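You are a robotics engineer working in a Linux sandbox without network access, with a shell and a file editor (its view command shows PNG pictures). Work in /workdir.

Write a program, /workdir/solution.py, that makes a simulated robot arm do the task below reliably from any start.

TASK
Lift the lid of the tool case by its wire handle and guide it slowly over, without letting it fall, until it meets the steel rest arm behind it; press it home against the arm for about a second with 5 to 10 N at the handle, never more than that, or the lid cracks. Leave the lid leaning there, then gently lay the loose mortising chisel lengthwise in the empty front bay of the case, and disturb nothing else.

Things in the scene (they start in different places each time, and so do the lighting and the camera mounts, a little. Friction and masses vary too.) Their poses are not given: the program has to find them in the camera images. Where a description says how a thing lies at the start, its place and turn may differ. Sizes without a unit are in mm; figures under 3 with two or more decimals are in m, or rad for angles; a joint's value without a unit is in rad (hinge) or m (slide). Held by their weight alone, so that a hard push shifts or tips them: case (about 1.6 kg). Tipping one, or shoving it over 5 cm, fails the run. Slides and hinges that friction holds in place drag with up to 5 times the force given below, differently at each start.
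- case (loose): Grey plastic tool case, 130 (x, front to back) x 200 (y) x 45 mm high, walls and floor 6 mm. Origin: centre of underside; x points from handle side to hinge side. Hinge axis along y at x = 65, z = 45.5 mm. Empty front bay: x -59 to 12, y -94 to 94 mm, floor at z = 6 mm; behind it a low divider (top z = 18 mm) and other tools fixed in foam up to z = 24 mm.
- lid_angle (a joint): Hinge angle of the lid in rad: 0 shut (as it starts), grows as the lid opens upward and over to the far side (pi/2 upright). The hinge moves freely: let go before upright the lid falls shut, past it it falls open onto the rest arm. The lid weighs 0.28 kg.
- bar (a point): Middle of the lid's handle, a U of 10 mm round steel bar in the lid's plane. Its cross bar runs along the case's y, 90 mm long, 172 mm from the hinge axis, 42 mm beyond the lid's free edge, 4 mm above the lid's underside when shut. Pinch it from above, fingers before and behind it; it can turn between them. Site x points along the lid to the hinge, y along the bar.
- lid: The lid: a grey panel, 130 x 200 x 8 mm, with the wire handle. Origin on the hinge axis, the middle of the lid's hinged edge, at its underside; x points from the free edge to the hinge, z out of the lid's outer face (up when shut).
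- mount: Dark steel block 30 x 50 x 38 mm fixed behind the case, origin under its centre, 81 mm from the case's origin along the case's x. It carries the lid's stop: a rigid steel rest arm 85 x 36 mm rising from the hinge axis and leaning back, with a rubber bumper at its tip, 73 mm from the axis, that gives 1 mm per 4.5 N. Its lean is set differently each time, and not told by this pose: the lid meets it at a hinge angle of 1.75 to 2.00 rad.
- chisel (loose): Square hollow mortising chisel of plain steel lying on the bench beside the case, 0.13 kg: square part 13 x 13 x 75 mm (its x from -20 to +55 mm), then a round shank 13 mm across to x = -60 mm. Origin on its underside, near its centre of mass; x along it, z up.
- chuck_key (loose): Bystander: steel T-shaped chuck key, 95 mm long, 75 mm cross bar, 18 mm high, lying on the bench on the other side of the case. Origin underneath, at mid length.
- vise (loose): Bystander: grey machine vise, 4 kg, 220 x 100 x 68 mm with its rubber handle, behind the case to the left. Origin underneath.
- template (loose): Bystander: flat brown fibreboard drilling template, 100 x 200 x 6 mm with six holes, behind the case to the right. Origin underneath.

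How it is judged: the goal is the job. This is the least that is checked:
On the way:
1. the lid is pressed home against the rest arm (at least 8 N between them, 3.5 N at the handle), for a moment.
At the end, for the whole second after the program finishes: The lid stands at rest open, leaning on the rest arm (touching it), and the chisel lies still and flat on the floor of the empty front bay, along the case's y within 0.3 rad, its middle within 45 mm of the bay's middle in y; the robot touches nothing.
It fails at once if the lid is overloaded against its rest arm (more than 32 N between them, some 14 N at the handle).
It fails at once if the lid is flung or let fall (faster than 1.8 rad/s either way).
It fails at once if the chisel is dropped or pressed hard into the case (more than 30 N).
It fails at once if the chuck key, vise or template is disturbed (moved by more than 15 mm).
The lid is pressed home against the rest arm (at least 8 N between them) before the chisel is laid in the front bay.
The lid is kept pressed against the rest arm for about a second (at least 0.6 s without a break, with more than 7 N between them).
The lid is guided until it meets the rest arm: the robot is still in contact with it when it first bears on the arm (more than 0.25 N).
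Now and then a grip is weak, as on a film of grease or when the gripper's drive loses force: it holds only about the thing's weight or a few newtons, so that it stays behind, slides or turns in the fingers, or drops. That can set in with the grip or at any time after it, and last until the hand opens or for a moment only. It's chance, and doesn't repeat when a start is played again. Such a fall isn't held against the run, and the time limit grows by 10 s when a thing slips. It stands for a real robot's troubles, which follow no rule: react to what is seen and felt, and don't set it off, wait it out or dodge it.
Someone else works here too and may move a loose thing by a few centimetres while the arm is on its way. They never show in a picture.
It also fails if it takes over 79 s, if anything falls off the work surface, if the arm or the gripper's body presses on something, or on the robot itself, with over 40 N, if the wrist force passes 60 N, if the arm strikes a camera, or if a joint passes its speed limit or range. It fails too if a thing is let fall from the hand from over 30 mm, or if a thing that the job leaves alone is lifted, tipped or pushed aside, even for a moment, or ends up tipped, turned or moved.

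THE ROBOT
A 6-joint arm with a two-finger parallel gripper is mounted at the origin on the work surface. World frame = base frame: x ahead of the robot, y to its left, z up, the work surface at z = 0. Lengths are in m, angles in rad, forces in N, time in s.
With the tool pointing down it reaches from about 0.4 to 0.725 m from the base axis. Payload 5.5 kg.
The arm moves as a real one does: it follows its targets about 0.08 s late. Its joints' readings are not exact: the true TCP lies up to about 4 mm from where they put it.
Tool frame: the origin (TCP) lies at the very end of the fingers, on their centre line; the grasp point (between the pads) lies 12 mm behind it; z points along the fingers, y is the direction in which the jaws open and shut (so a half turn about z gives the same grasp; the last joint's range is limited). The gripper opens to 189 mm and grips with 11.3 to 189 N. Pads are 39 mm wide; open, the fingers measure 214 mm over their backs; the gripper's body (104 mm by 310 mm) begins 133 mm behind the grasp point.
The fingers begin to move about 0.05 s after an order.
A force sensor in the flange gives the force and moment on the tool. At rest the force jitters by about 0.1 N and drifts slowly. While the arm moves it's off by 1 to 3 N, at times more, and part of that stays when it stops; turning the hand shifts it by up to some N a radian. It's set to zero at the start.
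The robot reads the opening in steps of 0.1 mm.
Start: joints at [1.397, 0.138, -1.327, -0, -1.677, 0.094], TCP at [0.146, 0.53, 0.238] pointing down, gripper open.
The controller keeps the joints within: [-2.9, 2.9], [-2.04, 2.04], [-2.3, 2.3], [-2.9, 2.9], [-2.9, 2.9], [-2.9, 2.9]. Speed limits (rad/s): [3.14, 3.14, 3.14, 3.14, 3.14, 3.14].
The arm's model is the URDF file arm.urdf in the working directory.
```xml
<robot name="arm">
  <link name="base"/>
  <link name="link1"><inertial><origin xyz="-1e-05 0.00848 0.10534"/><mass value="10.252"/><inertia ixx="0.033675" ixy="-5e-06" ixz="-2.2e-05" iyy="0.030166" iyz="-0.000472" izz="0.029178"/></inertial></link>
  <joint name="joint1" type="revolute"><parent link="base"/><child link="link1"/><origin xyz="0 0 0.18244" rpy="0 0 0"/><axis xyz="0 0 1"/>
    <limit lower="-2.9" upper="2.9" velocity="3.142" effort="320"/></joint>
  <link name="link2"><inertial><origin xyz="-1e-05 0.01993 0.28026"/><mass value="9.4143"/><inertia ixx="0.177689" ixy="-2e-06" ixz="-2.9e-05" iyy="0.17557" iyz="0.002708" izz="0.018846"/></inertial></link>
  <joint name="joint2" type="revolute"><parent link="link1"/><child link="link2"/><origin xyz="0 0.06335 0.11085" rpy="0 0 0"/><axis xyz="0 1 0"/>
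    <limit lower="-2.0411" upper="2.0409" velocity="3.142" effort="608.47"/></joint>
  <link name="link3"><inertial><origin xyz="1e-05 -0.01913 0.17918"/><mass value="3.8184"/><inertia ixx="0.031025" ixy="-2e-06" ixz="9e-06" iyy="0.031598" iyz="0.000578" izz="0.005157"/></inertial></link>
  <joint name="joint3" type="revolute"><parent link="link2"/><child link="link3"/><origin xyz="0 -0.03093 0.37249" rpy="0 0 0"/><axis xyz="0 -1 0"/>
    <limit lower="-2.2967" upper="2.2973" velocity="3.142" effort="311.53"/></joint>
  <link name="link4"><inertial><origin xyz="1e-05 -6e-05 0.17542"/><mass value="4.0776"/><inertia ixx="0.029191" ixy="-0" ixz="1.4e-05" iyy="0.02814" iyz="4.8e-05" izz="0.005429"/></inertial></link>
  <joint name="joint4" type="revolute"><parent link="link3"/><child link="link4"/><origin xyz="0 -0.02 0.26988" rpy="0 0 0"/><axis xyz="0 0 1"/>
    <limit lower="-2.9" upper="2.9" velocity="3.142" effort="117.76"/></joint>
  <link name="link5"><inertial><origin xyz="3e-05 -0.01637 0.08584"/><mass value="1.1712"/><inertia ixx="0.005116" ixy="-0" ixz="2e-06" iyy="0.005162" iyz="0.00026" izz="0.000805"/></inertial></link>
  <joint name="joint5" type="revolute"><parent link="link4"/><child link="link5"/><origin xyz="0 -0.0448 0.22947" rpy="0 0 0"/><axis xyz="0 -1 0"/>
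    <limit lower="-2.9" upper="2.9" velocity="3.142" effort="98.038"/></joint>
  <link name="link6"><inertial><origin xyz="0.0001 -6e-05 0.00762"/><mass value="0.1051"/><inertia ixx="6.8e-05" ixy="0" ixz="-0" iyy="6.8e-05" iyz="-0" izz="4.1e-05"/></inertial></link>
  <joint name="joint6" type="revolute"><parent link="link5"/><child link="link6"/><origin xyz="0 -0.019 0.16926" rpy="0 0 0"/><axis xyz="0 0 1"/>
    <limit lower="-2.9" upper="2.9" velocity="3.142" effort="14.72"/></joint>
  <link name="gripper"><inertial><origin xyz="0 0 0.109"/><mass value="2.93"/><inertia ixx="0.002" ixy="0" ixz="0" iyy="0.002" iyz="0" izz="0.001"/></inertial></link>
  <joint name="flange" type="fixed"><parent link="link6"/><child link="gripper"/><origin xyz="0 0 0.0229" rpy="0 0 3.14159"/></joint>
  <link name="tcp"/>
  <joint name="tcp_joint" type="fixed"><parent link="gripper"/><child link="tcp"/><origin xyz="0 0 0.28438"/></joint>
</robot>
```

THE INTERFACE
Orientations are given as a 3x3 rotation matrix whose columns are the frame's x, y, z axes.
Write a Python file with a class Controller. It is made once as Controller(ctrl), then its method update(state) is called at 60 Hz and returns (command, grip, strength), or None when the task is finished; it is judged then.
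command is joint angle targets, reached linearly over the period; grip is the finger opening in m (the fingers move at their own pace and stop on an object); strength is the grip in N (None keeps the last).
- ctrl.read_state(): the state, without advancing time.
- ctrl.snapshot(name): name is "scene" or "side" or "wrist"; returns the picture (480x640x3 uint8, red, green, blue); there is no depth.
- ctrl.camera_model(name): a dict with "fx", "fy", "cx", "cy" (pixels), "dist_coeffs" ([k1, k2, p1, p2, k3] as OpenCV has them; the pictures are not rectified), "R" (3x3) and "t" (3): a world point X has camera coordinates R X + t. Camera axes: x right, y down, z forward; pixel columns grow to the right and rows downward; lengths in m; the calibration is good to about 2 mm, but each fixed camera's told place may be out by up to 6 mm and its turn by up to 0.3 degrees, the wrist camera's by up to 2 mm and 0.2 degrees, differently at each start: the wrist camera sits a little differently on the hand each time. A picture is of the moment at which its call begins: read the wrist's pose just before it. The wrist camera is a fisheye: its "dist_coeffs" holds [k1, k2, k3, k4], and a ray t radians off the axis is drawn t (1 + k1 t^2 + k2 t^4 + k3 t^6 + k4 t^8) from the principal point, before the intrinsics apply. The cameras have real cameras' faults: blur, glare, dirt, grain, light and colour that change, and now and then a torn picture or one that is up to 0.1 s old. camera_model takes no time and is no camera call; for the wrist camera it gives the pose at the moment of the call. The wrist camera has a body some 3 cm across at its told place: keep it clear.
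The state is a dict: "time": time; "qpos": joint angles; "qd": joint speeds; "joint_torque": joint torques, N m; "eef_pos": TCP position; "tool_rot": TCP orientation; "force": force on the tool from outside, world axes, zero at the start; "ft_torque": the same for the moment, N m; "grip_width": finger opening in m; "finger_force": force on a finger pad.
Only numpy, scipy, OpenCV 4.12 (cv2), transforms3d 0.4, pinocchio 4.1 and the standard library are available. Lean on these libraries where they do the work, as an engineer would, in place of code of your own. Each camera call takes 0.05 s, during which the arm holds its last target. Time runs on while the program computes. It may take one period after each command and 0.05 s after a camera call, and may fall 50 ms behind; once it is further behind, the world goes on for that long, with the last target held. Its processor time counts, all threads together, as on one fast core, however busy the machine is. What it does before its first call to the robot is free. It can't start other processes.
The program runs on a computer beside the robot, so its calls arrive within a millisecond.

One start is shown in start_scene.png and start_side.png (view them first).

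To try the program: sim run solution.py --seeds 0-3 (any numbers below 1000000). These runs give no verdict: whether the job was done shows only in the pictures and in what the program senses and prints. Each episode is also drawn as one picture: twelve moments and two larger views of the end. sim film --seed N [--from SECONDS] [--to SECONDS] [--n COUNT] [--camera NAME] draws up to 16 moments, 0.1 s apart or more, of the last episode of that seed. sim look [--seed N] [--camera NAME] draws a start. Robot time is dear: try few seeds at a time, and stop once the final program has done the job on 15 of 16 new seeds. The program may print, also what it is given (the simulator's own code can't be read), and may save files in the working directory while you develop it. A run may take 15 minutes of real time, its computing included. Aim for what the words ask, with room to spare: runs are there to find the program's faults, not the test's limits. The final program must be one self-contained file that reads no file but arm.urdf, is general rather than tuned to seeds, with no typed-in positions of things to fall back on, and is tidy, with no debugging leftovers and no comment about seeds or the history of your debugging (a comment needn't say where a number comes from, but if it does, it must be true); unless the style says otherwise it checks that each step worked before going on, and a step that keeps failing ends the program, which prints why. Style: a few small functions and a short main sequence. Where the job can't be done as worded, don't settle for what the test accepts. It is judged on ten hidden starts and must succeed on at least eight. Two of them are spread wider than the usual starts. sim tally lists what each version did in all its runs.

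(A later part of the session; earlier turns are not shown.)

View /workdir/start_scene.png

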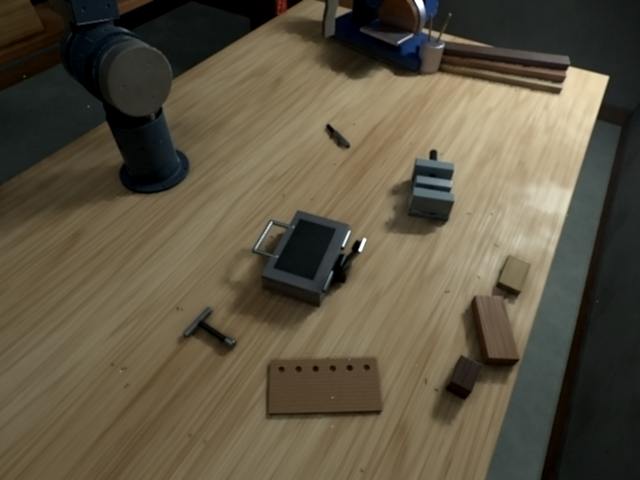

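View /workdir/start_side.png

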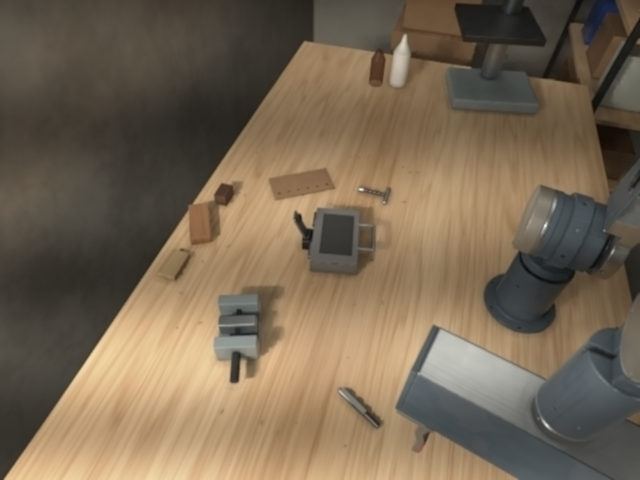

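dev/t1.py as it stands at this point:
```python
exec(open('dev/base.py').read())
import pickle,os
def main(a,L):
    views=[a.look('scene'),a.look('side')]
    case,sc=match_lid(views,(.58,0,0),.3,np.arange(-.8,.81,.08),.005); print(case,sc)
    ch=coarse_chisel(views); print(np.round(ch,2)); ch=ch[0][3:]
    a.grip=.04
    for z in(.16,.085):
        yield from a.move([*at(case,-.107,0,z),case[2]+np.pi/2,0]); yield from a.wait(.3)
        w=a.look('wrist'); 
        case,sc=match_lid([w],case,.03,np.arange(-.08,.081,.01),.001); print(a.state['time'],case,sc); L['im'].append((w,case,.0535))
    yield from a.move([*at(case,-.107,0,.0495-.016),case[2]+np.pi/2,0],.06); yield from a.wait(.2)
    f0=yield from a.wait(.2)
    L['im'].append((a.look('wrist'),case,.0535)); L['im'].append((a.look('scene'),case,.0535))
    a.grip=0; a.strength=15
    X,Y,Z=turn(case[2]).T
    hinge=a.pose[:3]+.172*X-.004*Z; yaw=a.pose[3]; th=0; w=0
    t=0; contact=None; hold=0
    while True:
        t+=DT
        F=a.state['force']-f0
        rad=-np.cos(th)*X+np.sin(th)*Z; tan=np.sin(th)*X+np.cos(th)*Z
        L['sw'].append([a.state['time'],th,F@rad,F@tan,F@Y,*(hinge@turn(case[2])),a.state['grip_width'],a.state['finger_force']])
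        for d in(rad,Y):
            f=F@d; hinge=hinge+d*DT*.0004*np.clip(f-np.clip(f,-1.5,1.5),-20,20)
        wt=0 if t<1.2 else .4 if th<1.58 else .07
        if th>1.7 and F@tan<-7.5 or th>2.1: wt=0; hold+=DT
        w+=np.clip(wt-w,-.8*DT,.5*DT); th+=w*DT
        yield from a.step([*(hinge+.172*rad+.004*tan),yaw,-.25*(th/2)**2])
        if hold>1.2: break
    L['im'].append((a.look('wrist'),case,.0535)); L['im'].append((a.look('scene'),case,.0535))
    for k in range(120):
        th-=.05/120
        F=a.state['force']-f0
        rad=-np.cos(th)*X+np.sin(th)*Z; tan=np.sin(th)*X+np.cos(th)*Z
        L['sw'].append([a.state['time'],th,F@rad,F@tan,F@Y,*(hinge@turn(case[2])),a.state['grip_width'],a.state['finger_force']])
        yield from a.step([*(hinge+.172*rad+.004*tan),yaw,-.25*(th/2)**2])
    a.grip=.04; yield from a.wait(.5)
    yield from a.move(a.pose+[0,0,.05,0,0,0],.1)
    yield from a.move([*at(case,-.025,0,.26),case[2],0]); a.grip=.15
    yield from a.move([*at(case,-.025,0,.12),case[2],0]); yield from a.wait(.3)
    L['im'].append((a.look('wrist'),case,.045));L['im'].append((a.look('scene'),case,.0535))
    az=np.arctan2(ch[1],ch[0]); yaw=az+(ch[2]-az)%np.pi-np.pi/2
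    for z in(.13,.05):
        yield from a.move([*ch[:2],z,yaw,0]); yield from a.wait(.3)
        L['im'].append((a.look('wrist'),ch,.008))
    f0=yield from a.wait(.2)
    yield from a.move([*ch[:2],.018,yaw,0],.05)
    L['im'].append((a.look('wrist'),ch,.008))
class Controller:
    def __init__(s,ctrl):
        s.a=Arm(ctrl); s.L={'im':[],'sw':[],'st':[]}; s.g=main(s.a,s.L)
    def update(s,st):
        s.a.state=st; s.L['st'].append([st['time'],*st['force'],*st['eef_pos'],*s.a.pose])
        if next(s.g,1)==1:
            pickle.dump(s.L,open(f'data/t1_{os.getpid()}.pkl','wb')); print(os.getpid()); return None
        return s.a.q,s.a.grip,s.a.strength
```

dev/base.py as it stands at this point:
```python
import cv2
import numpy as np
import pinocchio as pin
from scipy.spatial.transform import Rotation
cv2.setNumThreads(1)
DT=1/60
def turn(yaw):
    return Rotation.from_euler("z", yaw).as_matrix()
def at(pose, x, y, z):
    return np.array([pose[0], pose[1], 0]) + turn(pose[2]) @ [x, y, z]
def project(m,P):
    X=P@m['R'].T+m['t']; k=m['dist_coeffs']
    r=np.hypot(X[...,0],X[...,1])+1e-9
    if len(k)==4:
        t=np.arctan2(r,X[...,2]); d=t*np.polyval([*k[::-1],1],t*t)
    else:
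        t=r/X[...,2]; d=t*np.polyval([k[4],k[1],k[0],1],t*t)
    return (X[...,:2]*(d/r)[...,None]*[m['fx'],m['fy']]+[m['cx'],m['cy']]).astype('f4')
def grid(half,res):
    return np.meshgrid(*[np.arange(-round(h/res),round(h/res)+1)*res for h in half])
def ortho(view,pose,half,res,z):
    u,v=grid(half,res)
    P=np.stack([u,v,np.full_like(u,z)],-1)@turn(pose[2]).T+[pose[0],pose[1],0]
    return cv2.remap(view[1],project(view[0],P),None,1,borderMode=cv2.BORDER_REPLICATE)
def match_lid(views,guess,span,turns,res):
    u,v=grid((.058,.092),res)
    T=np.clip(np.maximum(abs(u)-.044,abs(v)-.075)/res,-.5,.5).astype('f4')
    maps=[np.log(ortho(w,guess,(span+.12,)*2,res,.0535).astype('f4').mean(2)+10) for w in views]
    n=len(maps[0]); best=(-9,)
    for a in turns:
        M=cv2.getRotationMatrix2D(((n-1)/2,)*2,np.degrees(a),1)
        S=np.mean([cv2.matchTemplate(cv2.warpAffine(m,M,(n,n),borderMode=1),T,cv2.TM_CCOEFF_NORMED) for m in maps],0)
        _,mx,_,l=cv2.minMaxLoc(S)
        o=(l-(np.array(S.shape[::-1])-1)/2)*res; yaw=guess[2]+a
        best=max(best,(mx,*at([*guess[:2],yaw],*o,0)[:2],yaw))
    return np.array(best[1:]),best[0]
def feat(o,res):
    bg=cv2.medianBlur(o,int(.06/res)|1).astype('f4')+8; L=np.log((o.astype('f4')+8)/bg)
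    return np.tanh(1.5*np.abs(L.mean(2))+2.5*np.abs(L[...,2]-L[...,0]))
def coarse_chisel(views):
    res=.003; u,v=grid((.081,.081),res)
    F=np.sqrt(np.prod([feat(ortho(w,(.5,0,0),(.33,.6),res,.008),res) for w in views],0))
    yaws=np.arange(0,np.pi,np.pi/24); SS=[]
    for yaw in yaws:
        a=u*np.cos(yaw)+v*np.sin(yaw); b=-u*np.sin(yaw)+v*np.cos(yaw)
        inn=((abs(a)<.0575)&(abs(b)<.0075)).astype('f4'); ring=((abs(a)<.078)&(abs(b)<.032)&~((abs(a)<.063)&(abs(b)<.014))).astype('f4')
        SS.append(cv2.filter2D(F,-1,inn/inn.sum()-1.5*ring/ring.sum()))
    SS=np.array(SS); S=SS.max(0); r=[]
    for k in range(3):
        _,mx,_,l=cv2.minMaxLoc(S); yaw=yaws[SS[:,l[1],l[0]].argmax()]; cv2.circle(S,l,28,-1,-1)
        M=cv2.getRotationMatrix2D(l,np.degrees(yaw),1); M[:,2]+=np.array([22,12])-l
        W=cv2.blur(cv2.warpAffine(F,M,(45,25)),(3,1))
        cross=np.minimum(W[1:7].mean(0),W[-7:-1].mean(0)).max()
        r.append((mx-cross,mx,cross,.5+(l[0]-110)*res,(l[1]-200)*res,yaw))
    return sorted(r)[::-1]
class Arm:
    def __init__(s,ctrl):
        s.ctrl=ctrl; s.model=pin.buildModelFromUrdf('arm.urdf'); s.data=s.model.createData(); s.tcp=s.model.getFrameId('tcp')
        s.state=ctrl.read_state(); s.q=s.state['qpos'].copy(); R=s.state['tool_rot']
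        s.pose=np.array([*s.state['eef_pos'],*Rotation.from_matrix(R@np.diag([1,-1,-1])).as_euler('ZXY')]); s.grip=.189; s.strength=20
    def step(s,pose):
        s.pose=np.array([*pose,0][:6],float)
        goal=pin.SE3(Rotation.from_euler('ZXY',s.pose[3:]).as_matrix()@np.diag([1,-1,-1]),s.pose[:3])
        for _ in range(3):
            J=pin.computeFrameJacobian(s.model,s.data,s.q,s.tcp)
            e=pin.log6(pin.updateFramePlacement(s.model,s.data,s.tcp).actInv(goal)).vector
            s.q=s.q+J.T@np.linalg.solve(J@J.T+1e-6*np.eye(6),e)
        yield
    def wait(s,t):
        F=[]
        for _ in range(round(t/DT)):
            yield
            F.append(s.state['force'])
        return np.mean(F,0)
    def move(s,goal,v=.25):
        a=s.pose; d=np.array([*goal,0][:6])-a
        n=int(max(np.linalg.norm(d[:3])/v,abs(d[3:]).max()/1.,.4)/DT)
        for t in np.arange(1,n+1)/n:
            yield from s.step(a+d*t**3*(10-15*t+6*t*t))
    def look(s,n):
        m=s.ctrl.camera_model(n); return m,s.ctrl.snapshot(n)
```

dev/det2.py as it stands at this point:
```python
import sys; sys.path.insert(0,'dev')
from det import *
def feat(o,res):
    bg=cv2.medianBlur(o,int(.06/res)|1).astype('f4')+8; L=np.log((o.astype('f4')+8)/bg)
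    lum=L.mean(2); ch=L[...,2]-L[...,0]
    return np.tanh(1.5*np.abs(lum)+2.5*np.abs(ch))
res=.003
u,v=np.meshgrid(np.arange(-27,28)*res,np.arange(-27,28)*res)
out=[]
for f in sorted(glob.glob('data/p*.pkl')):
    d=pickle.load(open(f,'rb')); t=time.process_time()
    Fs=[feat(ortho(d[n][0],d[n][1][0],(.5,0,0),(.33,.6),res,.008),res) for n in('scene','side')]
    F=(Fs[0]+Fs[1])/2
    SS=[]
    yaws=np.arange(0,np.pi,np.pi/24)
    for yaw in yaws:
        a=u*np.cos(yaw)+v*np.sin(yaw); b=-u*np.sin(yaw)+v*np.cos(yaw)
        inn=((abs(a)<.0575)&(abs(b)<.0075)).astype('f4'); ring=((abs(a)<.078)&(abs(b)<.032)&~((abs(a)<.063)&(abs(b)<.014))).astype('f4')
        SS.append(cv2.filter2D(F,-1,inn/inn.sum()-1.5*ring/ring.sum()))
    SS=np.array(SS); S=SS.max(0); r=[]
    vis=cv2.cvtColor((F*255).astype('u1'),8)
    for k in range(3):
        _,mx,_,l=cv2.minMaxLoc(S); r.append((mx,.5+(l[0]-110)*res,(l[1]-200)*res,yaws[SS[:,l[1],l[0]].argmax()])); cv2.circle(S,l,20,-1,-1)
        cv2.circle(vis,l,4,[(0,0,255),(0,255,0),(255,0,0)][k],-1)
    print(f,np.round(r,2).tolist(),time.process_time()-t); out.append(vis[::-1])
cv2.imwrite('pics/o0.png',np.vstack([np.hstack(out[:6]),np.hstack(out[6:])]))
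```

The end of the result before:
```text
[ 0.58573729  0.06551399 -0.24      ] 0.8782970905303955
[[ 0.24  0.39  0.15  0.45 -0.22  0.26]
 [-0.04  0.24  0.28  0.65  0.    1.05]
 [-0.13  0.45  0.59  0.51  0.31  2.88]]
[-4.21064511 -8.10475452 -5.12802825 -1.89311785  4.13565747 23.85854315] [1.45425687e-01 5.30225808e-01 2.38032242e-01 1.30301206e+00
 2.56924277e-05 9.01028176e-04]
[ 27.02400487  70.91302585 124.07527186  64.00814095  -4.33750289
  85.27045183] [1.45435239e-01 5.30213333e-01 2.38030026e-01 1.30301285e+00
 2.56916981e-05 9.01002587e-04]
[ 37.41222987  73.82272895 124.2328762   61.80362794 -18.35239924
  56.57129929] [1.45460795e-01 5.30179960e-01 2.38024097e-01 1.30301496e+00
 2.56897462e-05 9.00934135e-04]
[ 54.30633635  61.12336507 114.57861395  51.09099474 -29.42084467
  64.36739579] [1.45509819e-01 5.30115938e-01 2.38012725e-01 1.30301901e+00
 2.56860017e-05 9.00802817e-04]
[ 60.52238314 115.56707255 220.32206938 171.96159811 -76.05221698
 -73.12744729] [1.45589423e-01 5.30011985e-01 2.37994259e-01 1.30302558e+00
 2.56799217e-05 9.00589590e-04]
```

```bash
cd /workdir; python3 - <<'E'
s=open('dev/base.py').read()
s=s.replace("            e=pin.log6(pin.updateFramePlacement(s.model,s.data,s.tcp).actInv(goal)).vector","            pin.framesForwardKinematics(s.model,s.data,s.q)\n            e=pin.log6(s.data.oMf[s.tcp].actInv(goal)).vector")
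open('dev/base.py','w').write(s)
exec(open('dev/t1.py').read())
d=pickle.load(open('data/p0_1164.pkl','rb')); st=d['st']
class C:
    def read_state(s): return st
    def camera_model(s,n): return d[n][0]
    def snapshot(s,n): return d[n][1][0]
c=Controller(C())
Q=np.array([c.update(st)[0] for i in range(150)]); print(abs(np.diff(Q,axis=0)).max(0)*60,Q[-1])
E
sim run dev/t1.py --seeds 0-2
```

```text
[ 0.58573729  0.06551399 -0.24      ] 0.8782970905303955
[[ 0.24  0.39  0.15  0.45 -0.22  0.26]
 [-0.04  0.24  0.28  0.65  0.    1.05]
 [-0.13  0.45  0.59  0.51  0.31  2.88]]
[1.04282665e+00 4.48291562e-01 5.41231681e-01 4.31275217e-04
 1.36811082e-01 1.06592115e+00] [ 2.91553502e-01 -2.92372438e-02 -1.65830386e+00 -2.20757389e-18
 -1.51252604e+00 -1.03924017e+00]
seed 0: ran (28.32 s, 0.12 s of it while the program computed)
  peaks (forces smoothed over 0.04 s; joint_speed as a share of its limit): {'wrist_N': 11.97, 'joint_speed': 0.59}
  printed:
    [ 0.56736198 -0.00634669 -0.32      ] 0.800467312335968
    [[ 0.5   0.58  0.08  0.38 -0.21  1.57]
     [-0.13  0.3   0.43  0.69  0.31  0.39]
     [-0.23  0.44  0.67  0.52  0.32  2.23]]
    2.9167 [ 0.57202289 -0.01184904 -0.28      ] 0.8389177918434143
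    3.6667 [ 0.57787381  0.00625528 -0.26      ] 0.7662056684494019
    5189
seed 1: ran (27.27 s, 0.11 s of it while the program computed)
  peaks (forces smoothed over 0.04 s; joint_speed as a share of its limit): {'wrist_N': 10.71, 'joint_speed': 0.59}
  printed:
    [0.58180434 0.11883495 0.24      ] 0.9248762130737305
    [[ 0.34  0.46  0.12  0.48 -0.38  0.79]
     [ 0.13  0.37  0.24  0.53  0.09  1.83]
     [-0.24  0.4   0.64  0.48  0.29  3.01]]
    2.725 [0.58041026 0.11637394 0.27      ] 0.7731099724769592
    3.475 [0.57917285 0.11705864 0.28      ] 0.5904474258422852
    5190
seed 2: ran (27.09 s, 0.11 s of it while the program computed)
  peaks (forces smoothed over 0.04 s; joint_speed as a share of its limit): {'wrist_N': 22.95, 'joint_speed': 0.59}; upsets: ['case was moved 19 mm at 2.2 s']
  printed:
    [ 0.58573729  0.06551399 -0.24      ] 0.878063440322876
    [[ 0.24  0.39  0.15  0.45 -0.22  0.26]
     [-0.04  0.25  0.29  0.65  0.    1.05]
     [-0.13  0.46  0.59  0.51  0.31  2.88]]
    2.7417 [ 0.60068297  0.04724855 -0.25      ] 0.8731028437614441
    3.4917 [ 0.60576023  0.06454656 -0.23      ] 0.7872269749641418
    5193
seed 0 drawn, picture: /workdir/pics/film_19_0.png
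seed 1 drawn, picture: /workdir/pics/film_19_1.png
seed 2 drawn, picture: /workdir/pics/film_19_2.png
3 run
```

```bash
cd /workdir; cat > dev/show1.py <<'E'
exec(open('dev/base.py').read())
import pickle,sys
np.set_printoptions(suppress=True,linewidth=200,precision=3)
rows=[];raw=[]
for p in sys.argv[1:]:
    L=pickle.load(open(f'data/t1_{p}.pkl','rb'))
    rows.append(np.hstack([ortho(w,c,(.13,.13),.001,z) for w,c,z in L['im'] if len(w[0]['dist_coeffs'])==4]))
    raw.append([w[1] for w,c,z in L['im']])
    S=np.array(L['sw']); S[:,5:9]*=1000; print(S[::14])
cv2.imwrite('pics/o0.png',np.vstack(rows)[...,::-1])
r=raw[0]; r=r+[r[0]*0]*(12-len(r))
cv2.imwrite('pics/o1.png',np.vstack([np.hstack(r[i:i+3]) for i in(0,3,6,9)])[...,::-1])
E
python3 dev/show1.py 5189 5190 5193
```

View /workdir/pics/o0.png

View /workdir/pics/o1.png

View /workdir/pics/film_19_0.png

```text
[[  5.017   0.      0.097   0.115  -0.174 621.843 154.605  29.5    39.936   0.   ]
 [  5.35    0.      2.854   5.228  -1.567 621.773 154.592  29.5    10.24   14.996]
 [  5.583   0.      2.742   3.848  -1.498 621.651 154.588  29.5    10.24   14.991]
 [  5.817   0.      2.571   3.927  -1.219 621.527 154.585  29.5    10.24   14.991]
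 [  6.05    0.     -1.509   7.234  -0.358 621.464 154.584  29.5    10.24   14.989]
 [  6.283   0.     -1.204   6.822  -0.224 621.47  154.584  29.5    10.24   14.99 ]
 [  6.517   0.013  -1.501   7.06   -0.234 621.473 154.584  29.5    10.24   14.987]
 [  6.75    0.052  -3.331  -3.327  -1.428 621.761 154.577  29.491   9.728  14.875]
 [  6.983   0.12    4.165  -2.682  -1.756 621.725 154.529  29.497   9.728  14.968]
 [  7.217   0.21    2.464  -2.904  -2.336 621.553 154.471  29.523   9.856  14.987]
 [  7.45    0.303   4.058  -2.84   -0.442 621.379 154.43   29.571   9.856  14.972]
 [  7.683   0.397   4.704  -2.908  -0.814 621.19  154.43   29.639   9.728  14.991]
 [  7.917   0.49    4.677  -1.845   0.779 620.989 154.43   29.733   9.728  14.989]
 [  8.15    0.583   4.914  -2.979  -1.035 620.764 154.43   29.866   9.728  14.984]
 [  8.383   0.677   5.758  -2.353  -1.197 620.504 154.418  30.054   9.728  14.988]
 [  8.617   0.77    5.051  -2.692  -2.284 620.227 154.416  30.296   9.728  14.999]
 [  8.85    0.863   6.662  -3.455  -0.892 619.962 154.395  30.577   9.728  14.989]
 [  9.083   0.957   8.821  -2.776  -2.006 619.607 154.365  31.033   9.728  14.998]
 [  9.317   1.05    6.641  -2.289  -0.915 619.28  154.354  31.541   9.728  15.007]
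 [  9.55    1.143   5.982  -1.658  -0.726 619.102 154.354  31.883   9.728  15.016]
 [  9.783   1.237   3.212  -1.606   0.249 618.992 154.354  32.149   9.728  15.008]
 [ 10.017   1.33    3.133  -2.868   2.575 618.96  154.406  32.256   9.728  14.995]
 [ 10.25    1.423   3.477  -2.554   1.122 618.931 154.47   32.401   9.728  15.002]
 [ 10.483   1.517   2.204  -0.763   0.95  618.919 154.472  32.507   9.728  15.002]
 [ 10.717   1.608   3.401  -0.939   0.114 618.918 154.472  32.592   9.728  14.999]
 [ 10.95    1.665   1.45   -0.031   0.3   618.92  154.472  32.625   9.728  15.013]
 [ 11.183   1.686   1.163  -1.056   0.316 618.92  154.472  32.631   9.728  15.005]
 [ 11.417   1.702   1.251  -0.892  -0.518 618.921 154.472  32.636   9.728  15.006]
 [ 11.65    1.719   2.857  -0.94    0.362 618.925 154.472  32.661   9.728  15.006]
 [ 11.883   1.735   2.014  -0.633  -0.169 618.935 154.472  32.731   9.728  15.006]
 [ 12.117   1.751   2.411  -0.227   0.261 618.944 154.472  32.778   9.728  15.006]
 [ 12.35    1.768   2.353  -0.627   0.736 618.955 154.472  32.836   9.728  15.006]
 [ 12.583   1.784   2.36   -0.574   0.777 618.969 154.472  32.907   9.728  15.005]
 [ 12.817   1.8     1.777  -0.464   0.614 618.982 154.472  32.963   9.728  15.005]
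 [ 13.05    1.817   2.386  -0.388   0.376 618.996 154.472  33.023   9.728  14.997]
 [ 13.283   1.833   1.619  -1.286   0.279 619.011 154.472  33.08    9.728  15.005]
 [ 13.517   1.849   3.554  -4.575   1.415 619.039 154.472  33.181   9.728  15.003]
 [ 13.75    1.866   4.45   -5.846   0.907 619.093 154.472  33.364   9.6    14.996]
 [ 13.983   1.882   5.592  -6.714   0.853 619.19  154.472  33.673   9.6    14.999]
 [ 14.217   1.898   6.044  -6.389   0.787 619.319 154.473  34.065   9.6    15.002]
 [ 14.45    1.915   6.584  -6.529   0.704 619.467 154.473  34.491   9.6    15.003]
 [ 14.683   1.931   6.424  -6.46    1.005 619.641 154.473  34.965   9.6    15.003]
 [ 14.917   1.947   7.34   -6.144   0.481 619.827 154.473  35.448   9.6    15.002]
 [ 15.15    1.964   7.153  -7.358   0.866 620.04  154.473  35.974   9.6    15.001]
 [ 15.383   1.98    8.002  -6.672   0.426 620.269 154.473  36.515   9.6    15.003]
 [ 15.617   1.996   8.532  -6.058   0.873 620.517 154.473  37.075   9.6    15.003]
 [ 15.85    2.013   8.458  -6.82    1.272 620.786 154.473  37.656   9.6    15.001]
 [ 16.083   2.029   8.116  -6.049   1.063 621.062 154.475  38.228   9.6    15.005]
 [ 16.317   2.045   8.698  -6.998   1.21  621.355 154.475  38.811   9.6    15.001]
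 [ 16.55    2.062   8.705  -6.894   1.493 621.675 154.476  39.423   9.6    15.002]
 [ 16.783   2.078   8.766  -6.83    1.185 622.006 154.482  40.031   9.6    15.002]
 [ 17.017   2.094   7.689  -6.261   0.91  622.324 154.482  40.593   9.6    15.001]
 [ 17.25    2.103   9.193  -6.894   1.153 622.601 154.482  41.067   9.6    15.002]
 [ 17.483   2.103   4.778  -5.252   0.672 622.863 154.482  41.512   9.6    15.003]
 [ 17.717   2.103   2.995  -5.29    0.834 622.983 154.482  41.715   9.6    15.002]
 [ 17.95    2.103   2.508  -4.896   0.563 623.048 154.482  41.827   9.6    15.002]
 [ 18.183   2.103   2.124  -4.452   0.33  623.09  154.482  41.898   9.6    15.002]
 [ 18.517   2.099   3.076  -4.69    0.595 623.106 154.482  41.924   9.6    15.002]
 [ 18.75    2.094   2.603  -4.423   1.11  623.106 154.482  41.924   9.6    15.004]
 [ 18.983   2.088   2.633  -3.77    1.46  623.106 154.482  41.924   9.6    15.007]
 [ 19.217   2.082   2.856  -3.931   2.448 623.106 154.482  41.924   9.728  15.011]
 [ 19.45    2.076   2.748  -4.044   2.673 623.106 154.482  41.924   9.728  15.015]
 [ 19.683   2.07    2.916  -3.641   3.432 623.106 154.482  41.924   9.728  15.021]
 [ 19.917   2.064   3.509  -3.48    3.425 623.106 154.482  41.924   9.728  15.026]
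 [ 20.15    2.059   3.85   -3.421   3.69  623.106 154.482  41.924   9.728  15.031]
 [ 20.383   2.053   3.496  -3.403   3.85  623.106 154.482  41.924   9.728  15.033]]
[[  4.775   0.     -0.006   0.243   0.278 653.967 -47.558  29.5    39.936   0.   ]
 [  5.108   0.      4.076   3.414  -1.012 653.972 -47.559  29.5     9.728  14.98 ]
 [  5.342   0.      3.996   3.291   0.276 653.725 -47.559  29.5     9.728  14.983]
 [  5.575   0.     -0.16    2.35    0.147 653.61  -47.559  29.5     9.728  14.983]
 [  5.808   0.     -4.899   5.755   0.51  653.775 -47.559  29.5     9.728  14.982]
 [  6.042   0.     -5.125   5.756   0.368 654.103 -47.559  29.5     9.728  14.982]
 [  6.275   0.013  -8.002   5.219  -1.471 654.483 -47.559  29.498   9.728  14.979]
 [  6.508   0.052  -5.443  -1.777  -1.389 655.064 -47.56   29.482   9.728  14.962]
 [  6.742   0.12    5.171  -2.112  -1.891 655.07  -47.567  29.488   9.6    14.989]
 [  6.975   0.21    5.076  -2.537  -0.309 654.803 -47.57   29.531   9.6    14.999]
 [  7.208   0.303   5.142  -3.438  -1.035 654.505 -47.57   29.609   9.6    15.004]
 [  7.442   0.397   5.385  -2.295  -0.468 654.174 -47.577  29.729   9.6    15.007]
 [  7.675   0.49    5.336  -2.185  -2.26  653.844 -47.579  29.884   9.6    14.993]
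 [  7.908   0.583   5.771  -2.29   -1.716 653.519 -47.599  30.076   9.6    15.009]
 [  8.142   0.677   6.551  -1.717  -1.565 653.166 -47.61   30.332   9.6    15.004]
 [  8.375   0.77    8.663  -1.692  -2.099 652.77  -47.633  30.682   9.6    15.004]
 [  8.608   0.863   8.134  -2.731  -1.507 652.357 -47.686  31.118   9.6    14.997]
 [  8.842   0.957   9.828  -2.272  -3.556 651.934 -47.786  31.66    9.6    14.993]
 [  9.075   1.05    9.895  -2.787  -3.459 651.53  -47.939  32.287   9.6    14.989]
 [  9.308   1.143   6.498  -2.737   0.145 651.194 -47.983  32.931   9.6    15.   ]
 [  9.542   1.237   4.639  -1.734   3.125 651.034 -47.966  33.324   9.6    14.998]
 [  9.775   1.33    5.188  -3.217   3.539 650.943 -47.796  33.625   9.6    14.991]
 [ 10.008   1.423   2.115  -1.834   3.224 650.897 -47.606  33.842   9.6    14.992]
 [ 10.242   1.517   3.344  -2.114   4.459 650.883 -47.496  33.984   9.6    14.997]
 [ 10.475   1.608   1.869  -1.485   4.286 650.881 -47.228  34.116   9.6    15.005]
 [ 10.708   1.665   2.3    -2.088   4.57  650.882 -46.954  34.126   9.6    14.989]
 [ 10.942   1.686   1.025  -1.651   5.205 650.885 -46.62   34.157   9.728  15.002]
 [ 11.175   1.702   1.905  -2.212   4.16  650.887 -46.32   34.175   9.6    14.999]
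 [ 11.408   1.719   1.526  -1.644   3.607 650.891 -46.074  34.204   9.6    14.997]
 [ 11.642   1.735   1.438  -2.116  -2.201 650.892 -46.041  34.208   9.6    15.001]
 [ 11.875   1.751   1.867  -2.661  -2.854 650.894 -46.141  34.216   9.6    15.003]
 [ 12.108   1.768   1.475  -2.254  -2.848 650.898 -46.287  34.238   9.6    15.003]
 [ 12.342   1.784   1.065  -1.878  -2.989 650.904 -46.378  34.267   9.6    15.014]
 [ 12.575   1.8     2.526  -2.443  -2.103 650.913 -46.474  34.308   9.6    15.003]
 [ 12.808   1.817   1.324  -2.349  -1.792 650.928 -46.517  34.37    9.6    15.003]
 [ 13.042   1.833   2.093  -2.556  -1.995 650.935 -46.567  34.398   9.6    15.003]
 [ 13.275   1.849   1.935  -2.366  -2.177 650.943 -46.598  34.425   9.6    15.004]
 [ 13.508   1.866   3.416  -4.05   -2.312 650.963 -46.712  34.494   9.6    15.001]
 [ 13.742   1.882   4.267  -5.736  -3.329 651.012 -46.772  34.65    9.6    15.001]
 [ 13.975   1.898   5.264  -7.139  -1.038 651.088 -46.803  34.882   9.6    15.   ]
 [ 14.208   1.912   5.613  -7.463  -0.603 651.214 -46.803  35.241   9.6    14.999]
 [ 14.442   1.916   3.849  -7.556  -0.446 651.342 -46.803  35.6     9.6    15.   ]
 [ 14.675   1.919   3.842  -7.264  -0.517 651.425 -46.803  35.83    9.6    15.   ]
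 [ 14.908   1.929   4.306  -7.859  -0.419 651.503 -46.803  36.042   9.6    15.   ]
 [ 15.142   1.936   4.338  -7.819  -0.869 651.604 -46.803  36.308   9.6    15.   ]
 [ 15.375   1.94    3.645  -8.263  -0.994 651.687 -46.803  36.524   9.6    15.   ]
 [ 15.608   1.946   3.663  -7.262  -0.596 651.777 -46.803  36.757   9.6    15.   ]
 [ 15.842   1.953   3.824  -7.429  -0.586 651.862 -46.803  36.968   9.6    15.001]
 [ 16.075   1.958   3.509  -7.769  -0.534 651.937 -46.803  37.155   9.6    15.001]
 [ 16.308   1.958   2.863  -7.615  -0.49  652.003 -46.803  37.318   9.6    15.001]
 [ 16.642   1.955   4.376  -7.484  -0.626 652.021 -46.803  37.361   9.6    15.   ]
 [ 16.875   1.949   4.216  -7.964  -0.666 652.021 -46.803  37.361   9.6    15.   ]
 [ 17.108   1.943   1.374  -6.55   -0.394 652.021 -46.803  37.361   9.6    15.   ]
 [ 17.342   1.937   4.394  -7.181  -0.095 652.021 -46.803  37.361   9.6    15.001]
 [ 17.575   1.931   6.343  -7.418   0.277 652.021 -46.803  37.361   9.6    15.   ]
 [ 17.808   1.925   8.312  -7.423   0.371 652.021 -46.803  37.361   9.6    15.   ]
 [ 18.042   1.92    7.62   -6.969   0.557 652.021 -46.803  37.361   9.6    15.001]
 [ 18.275   1.914   5.604  -6.165  -0.049 652.021 -46.803  37.361   9.6    15.001]]
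[[  4.825   0.      0.003  -0.247   0.039 640.093 200.947  29.5    39.936   0.   ]
 [  5.158   0.      2.04    1.894  -6.171 640.093 200.927  29.5     9.856  15.032]
 [  5.392   0.      0.454   1.321  -3.41  640.09  200.751  29.5     9.856  14.994]
 [  5.625   0.      0.445   1.394  -3.324 640.09  200.589  29.5     9.856  14.994]
 [  5.858   0.      0.637   1.503  -3.543 640.09  200.431  29.5     9.856  14.999]
 [  6.092   0.     -3.317   4.513  -1.558 640.156 200.317  29.5     9.984  15.008]
 [  6.325   0.013  -3.61    4.631  -1.778 640.339 200.301  29.499   9.984  15.012]
 [  6.558   0.052  -3.682  -4.101  -0.056 640.611 200.299  29.491   9.6    14.974]
 [  6.792   0.12    4.177  -3.757  -0.384 640.51  200.299  29.503   9.6    15.   ]
 [  7.025   0.21    4.028  -3.401  -1.351 640.262 200.281  29.543   9.728  14.995]
 [  7.258   0.303   5.071  -3.031  -1.728 640.027 200.252  29.605   9.728  14.998]
 [  7.492   0.397   4.389  -3.278  -1.193 639.729 200.228  29.712   9.728  14.989]
 [  7.725   0.49    3.578  -3.408  -3.042 639.527 200.182  29.807   9.728  14.999]
 [  7.958   0.583   5.168  -3.079  -1.678 639.262 200.108  29.963   9.728  14.985]
 [  8.192   0.677   4.382  -2.865  -1.389 638.986 200.101  30.163   9.728  14.988]
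 [  8.425   0.77    4.873  -2.41   -1.828 638.729 200.097  30.389   9.728  14.993]
 [  8.658   0.863   6.251  -3.078  -1.126 638.481 200.073  30.653   9.728  15.002]
 [  8.892   0.957   7.689  -3.281  -1.208 638.168 200.055  31.056   9.728  14.995]
 [  9.125   1.05    6.847  -2.699  -2.017 637.855 200.042  31.544   9.728  14.997]
 [  9.358   1.143   6.912  -2.417  -0.531 637.647 200.029  31.942   9.728  14.995]
 [  9.592   1.237   7.016  -2.725  -0.914 637.491 200.027  32.324   9.728  15.01 ]
 [  9.825   1.33    3.514  -2.503   2.385 637.406 200.041  32.602   9.728  14.991]
 [ 10.058   1.423   5.648  -2.219   2.858 637.343 200.178  32.921   9.728  14.993]
 [ 10.292   1.517   2.156  -1.915   1.854 637.32  200.248  33.137   9.728  15.002]
 [ 10.525   1.608   1.906  -2.252   2.584 637.318 200.309  33.218   9.728  14.99 ]
 [ 10.758   1.665   1.095  -1.538   2.232 637.319 200.402  33.235   9.728  14.998]
 [ 10.992   1.686   1.38   -1.42    0.924 637.322 200.412  33.257   9.728  15.004]
 [ 11.225   1.702   0.692  -1.681   0.533 637.323 200.412  33.265   9.728  14.999]
 [ 11.458   1.719   0.715  -1.993   0.327 637.324 200.412  33.274   9.728  15.006]
 [ 11.692   1.735   0.894  -2.113  -0.245 637.324 200.412  33.274   9.728  15.003]
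 [ 11.925   1.751   2.095  -1.873  -0.193 637.326 200.412  33.288   9.728  15.005]
 [ 12.158   1.768   1.004  -1.942   0.073 637.329 200.412  33.304   9.728  15.004]
 [ 12.392   1.784   2.318  -1.938  -0.288 637.332 200.412  33.316   9.728  15.006]
 [ 12.625   1.8     1.88   -1.771  -0.897 637.339 200.412  33.348   9.728  15.004]
 [ 12.858   1.817   1.774  -2.236  -0.282 637.356 200.412  33.42    9.728  15.005]
 [ 13.092   1.833   1.738  -1.959  -0.209 637.371 200.412  33.474   9.728  15.007]
 [ 13.325   1.849   1.88   -1.946  -0.156 637.383 200.412  33.52    9.728  15.006]
 [ 13.558   1.866   2.071  -2.07   -0.255 637.395 200.412  33.561   9.728  15.006]
 [ 13.792   1.882   1.992  -1.418  -0.476 637.407 200.412  33.599   9.728  15.005]
 [ 14.025   1.898   2.445  -1.895   0.118 637.429 200.412  33.665   9.728  15.004]
 [ 14.258   1.915   2.961  -1.744   0.627 637.467 200.412  33.774   9.728  15.004]
 [ 14.492   1.931   2.216  -2.546   0.5   637.49  200.412  33.837   9.728  15.004]
 [ 14.725   1.947  -0.071  -5.148   0.228 637.492 200.412  33.842   9.6    14.999]
 [ 14.958   1.964  -1.034  -6.158  -0.579 637.492 200.412  33.842   9.6    14.996]
 [ 15.192   1.98   -1.686  -6.306  -0.275 637.49  200.412  33.838   9.6    15.014]
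 [ 15.425   1.996  -1.148  -5.719  -0.404 637.481 200.412  33.816   9.6    15.001]
 [ 15.658   2.008   6.666  -7.557   0.338 637.562 200.412  33.991   9.6    15.002]
 [ 15.892   2.008  10.373  -8.557   0.718 637.839 200.412  34.583   9.6    15.003]
 [ 16.125   2.008  17.344 -10.045   1.74  638.306 200.413  35.582   9.6    15.002]
 [ 16.358   2.008  14.45   -8.887   1.432 638.972 200.443  37.006   9.6    15.001]
 [ 16.592   2.008  10.392  -7.641   1.478 639.393 200.443  37.906   9.6    15.002]
 [ 16.825   2.013   8.372  -7.757   1.46  639.685 200.449  38.528   9.6    15.002]
 [ 17.158   2.012   7.625  -7.237   1.301 639.82  200.449  38.812   9.6    15.002]
 [ 17.392   2.006   7.621  -7.067   1.918 639.82  200.449  38.812   9.6    15.003]
 [ 17.625   2.      8.107  -6.801   2.315 639.82  200.449  38.812   9.6    15.005]
 [ 17.858   1.994   8.429  -6.992   3.102 639.82  200.449  38.812   9.728  15.01 ]
 [ 18.092   1.989   9.008  -6.342   3.595 639.82  200.449  38.812   9.728  15.015]
 [ 18.325   1.983  10.176  -6.699   4.38  639.82  200.449  38.812   9.728  15.022]
 [ 18.558   1.977   9.996  -6.39    5.435 639.82  200.449  38.812   9.728  15.026]
 [ 18.792   1.971  10.748  -5.729   7.419 639.82  200.449  38.812   9.728  15.03 ]]
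```

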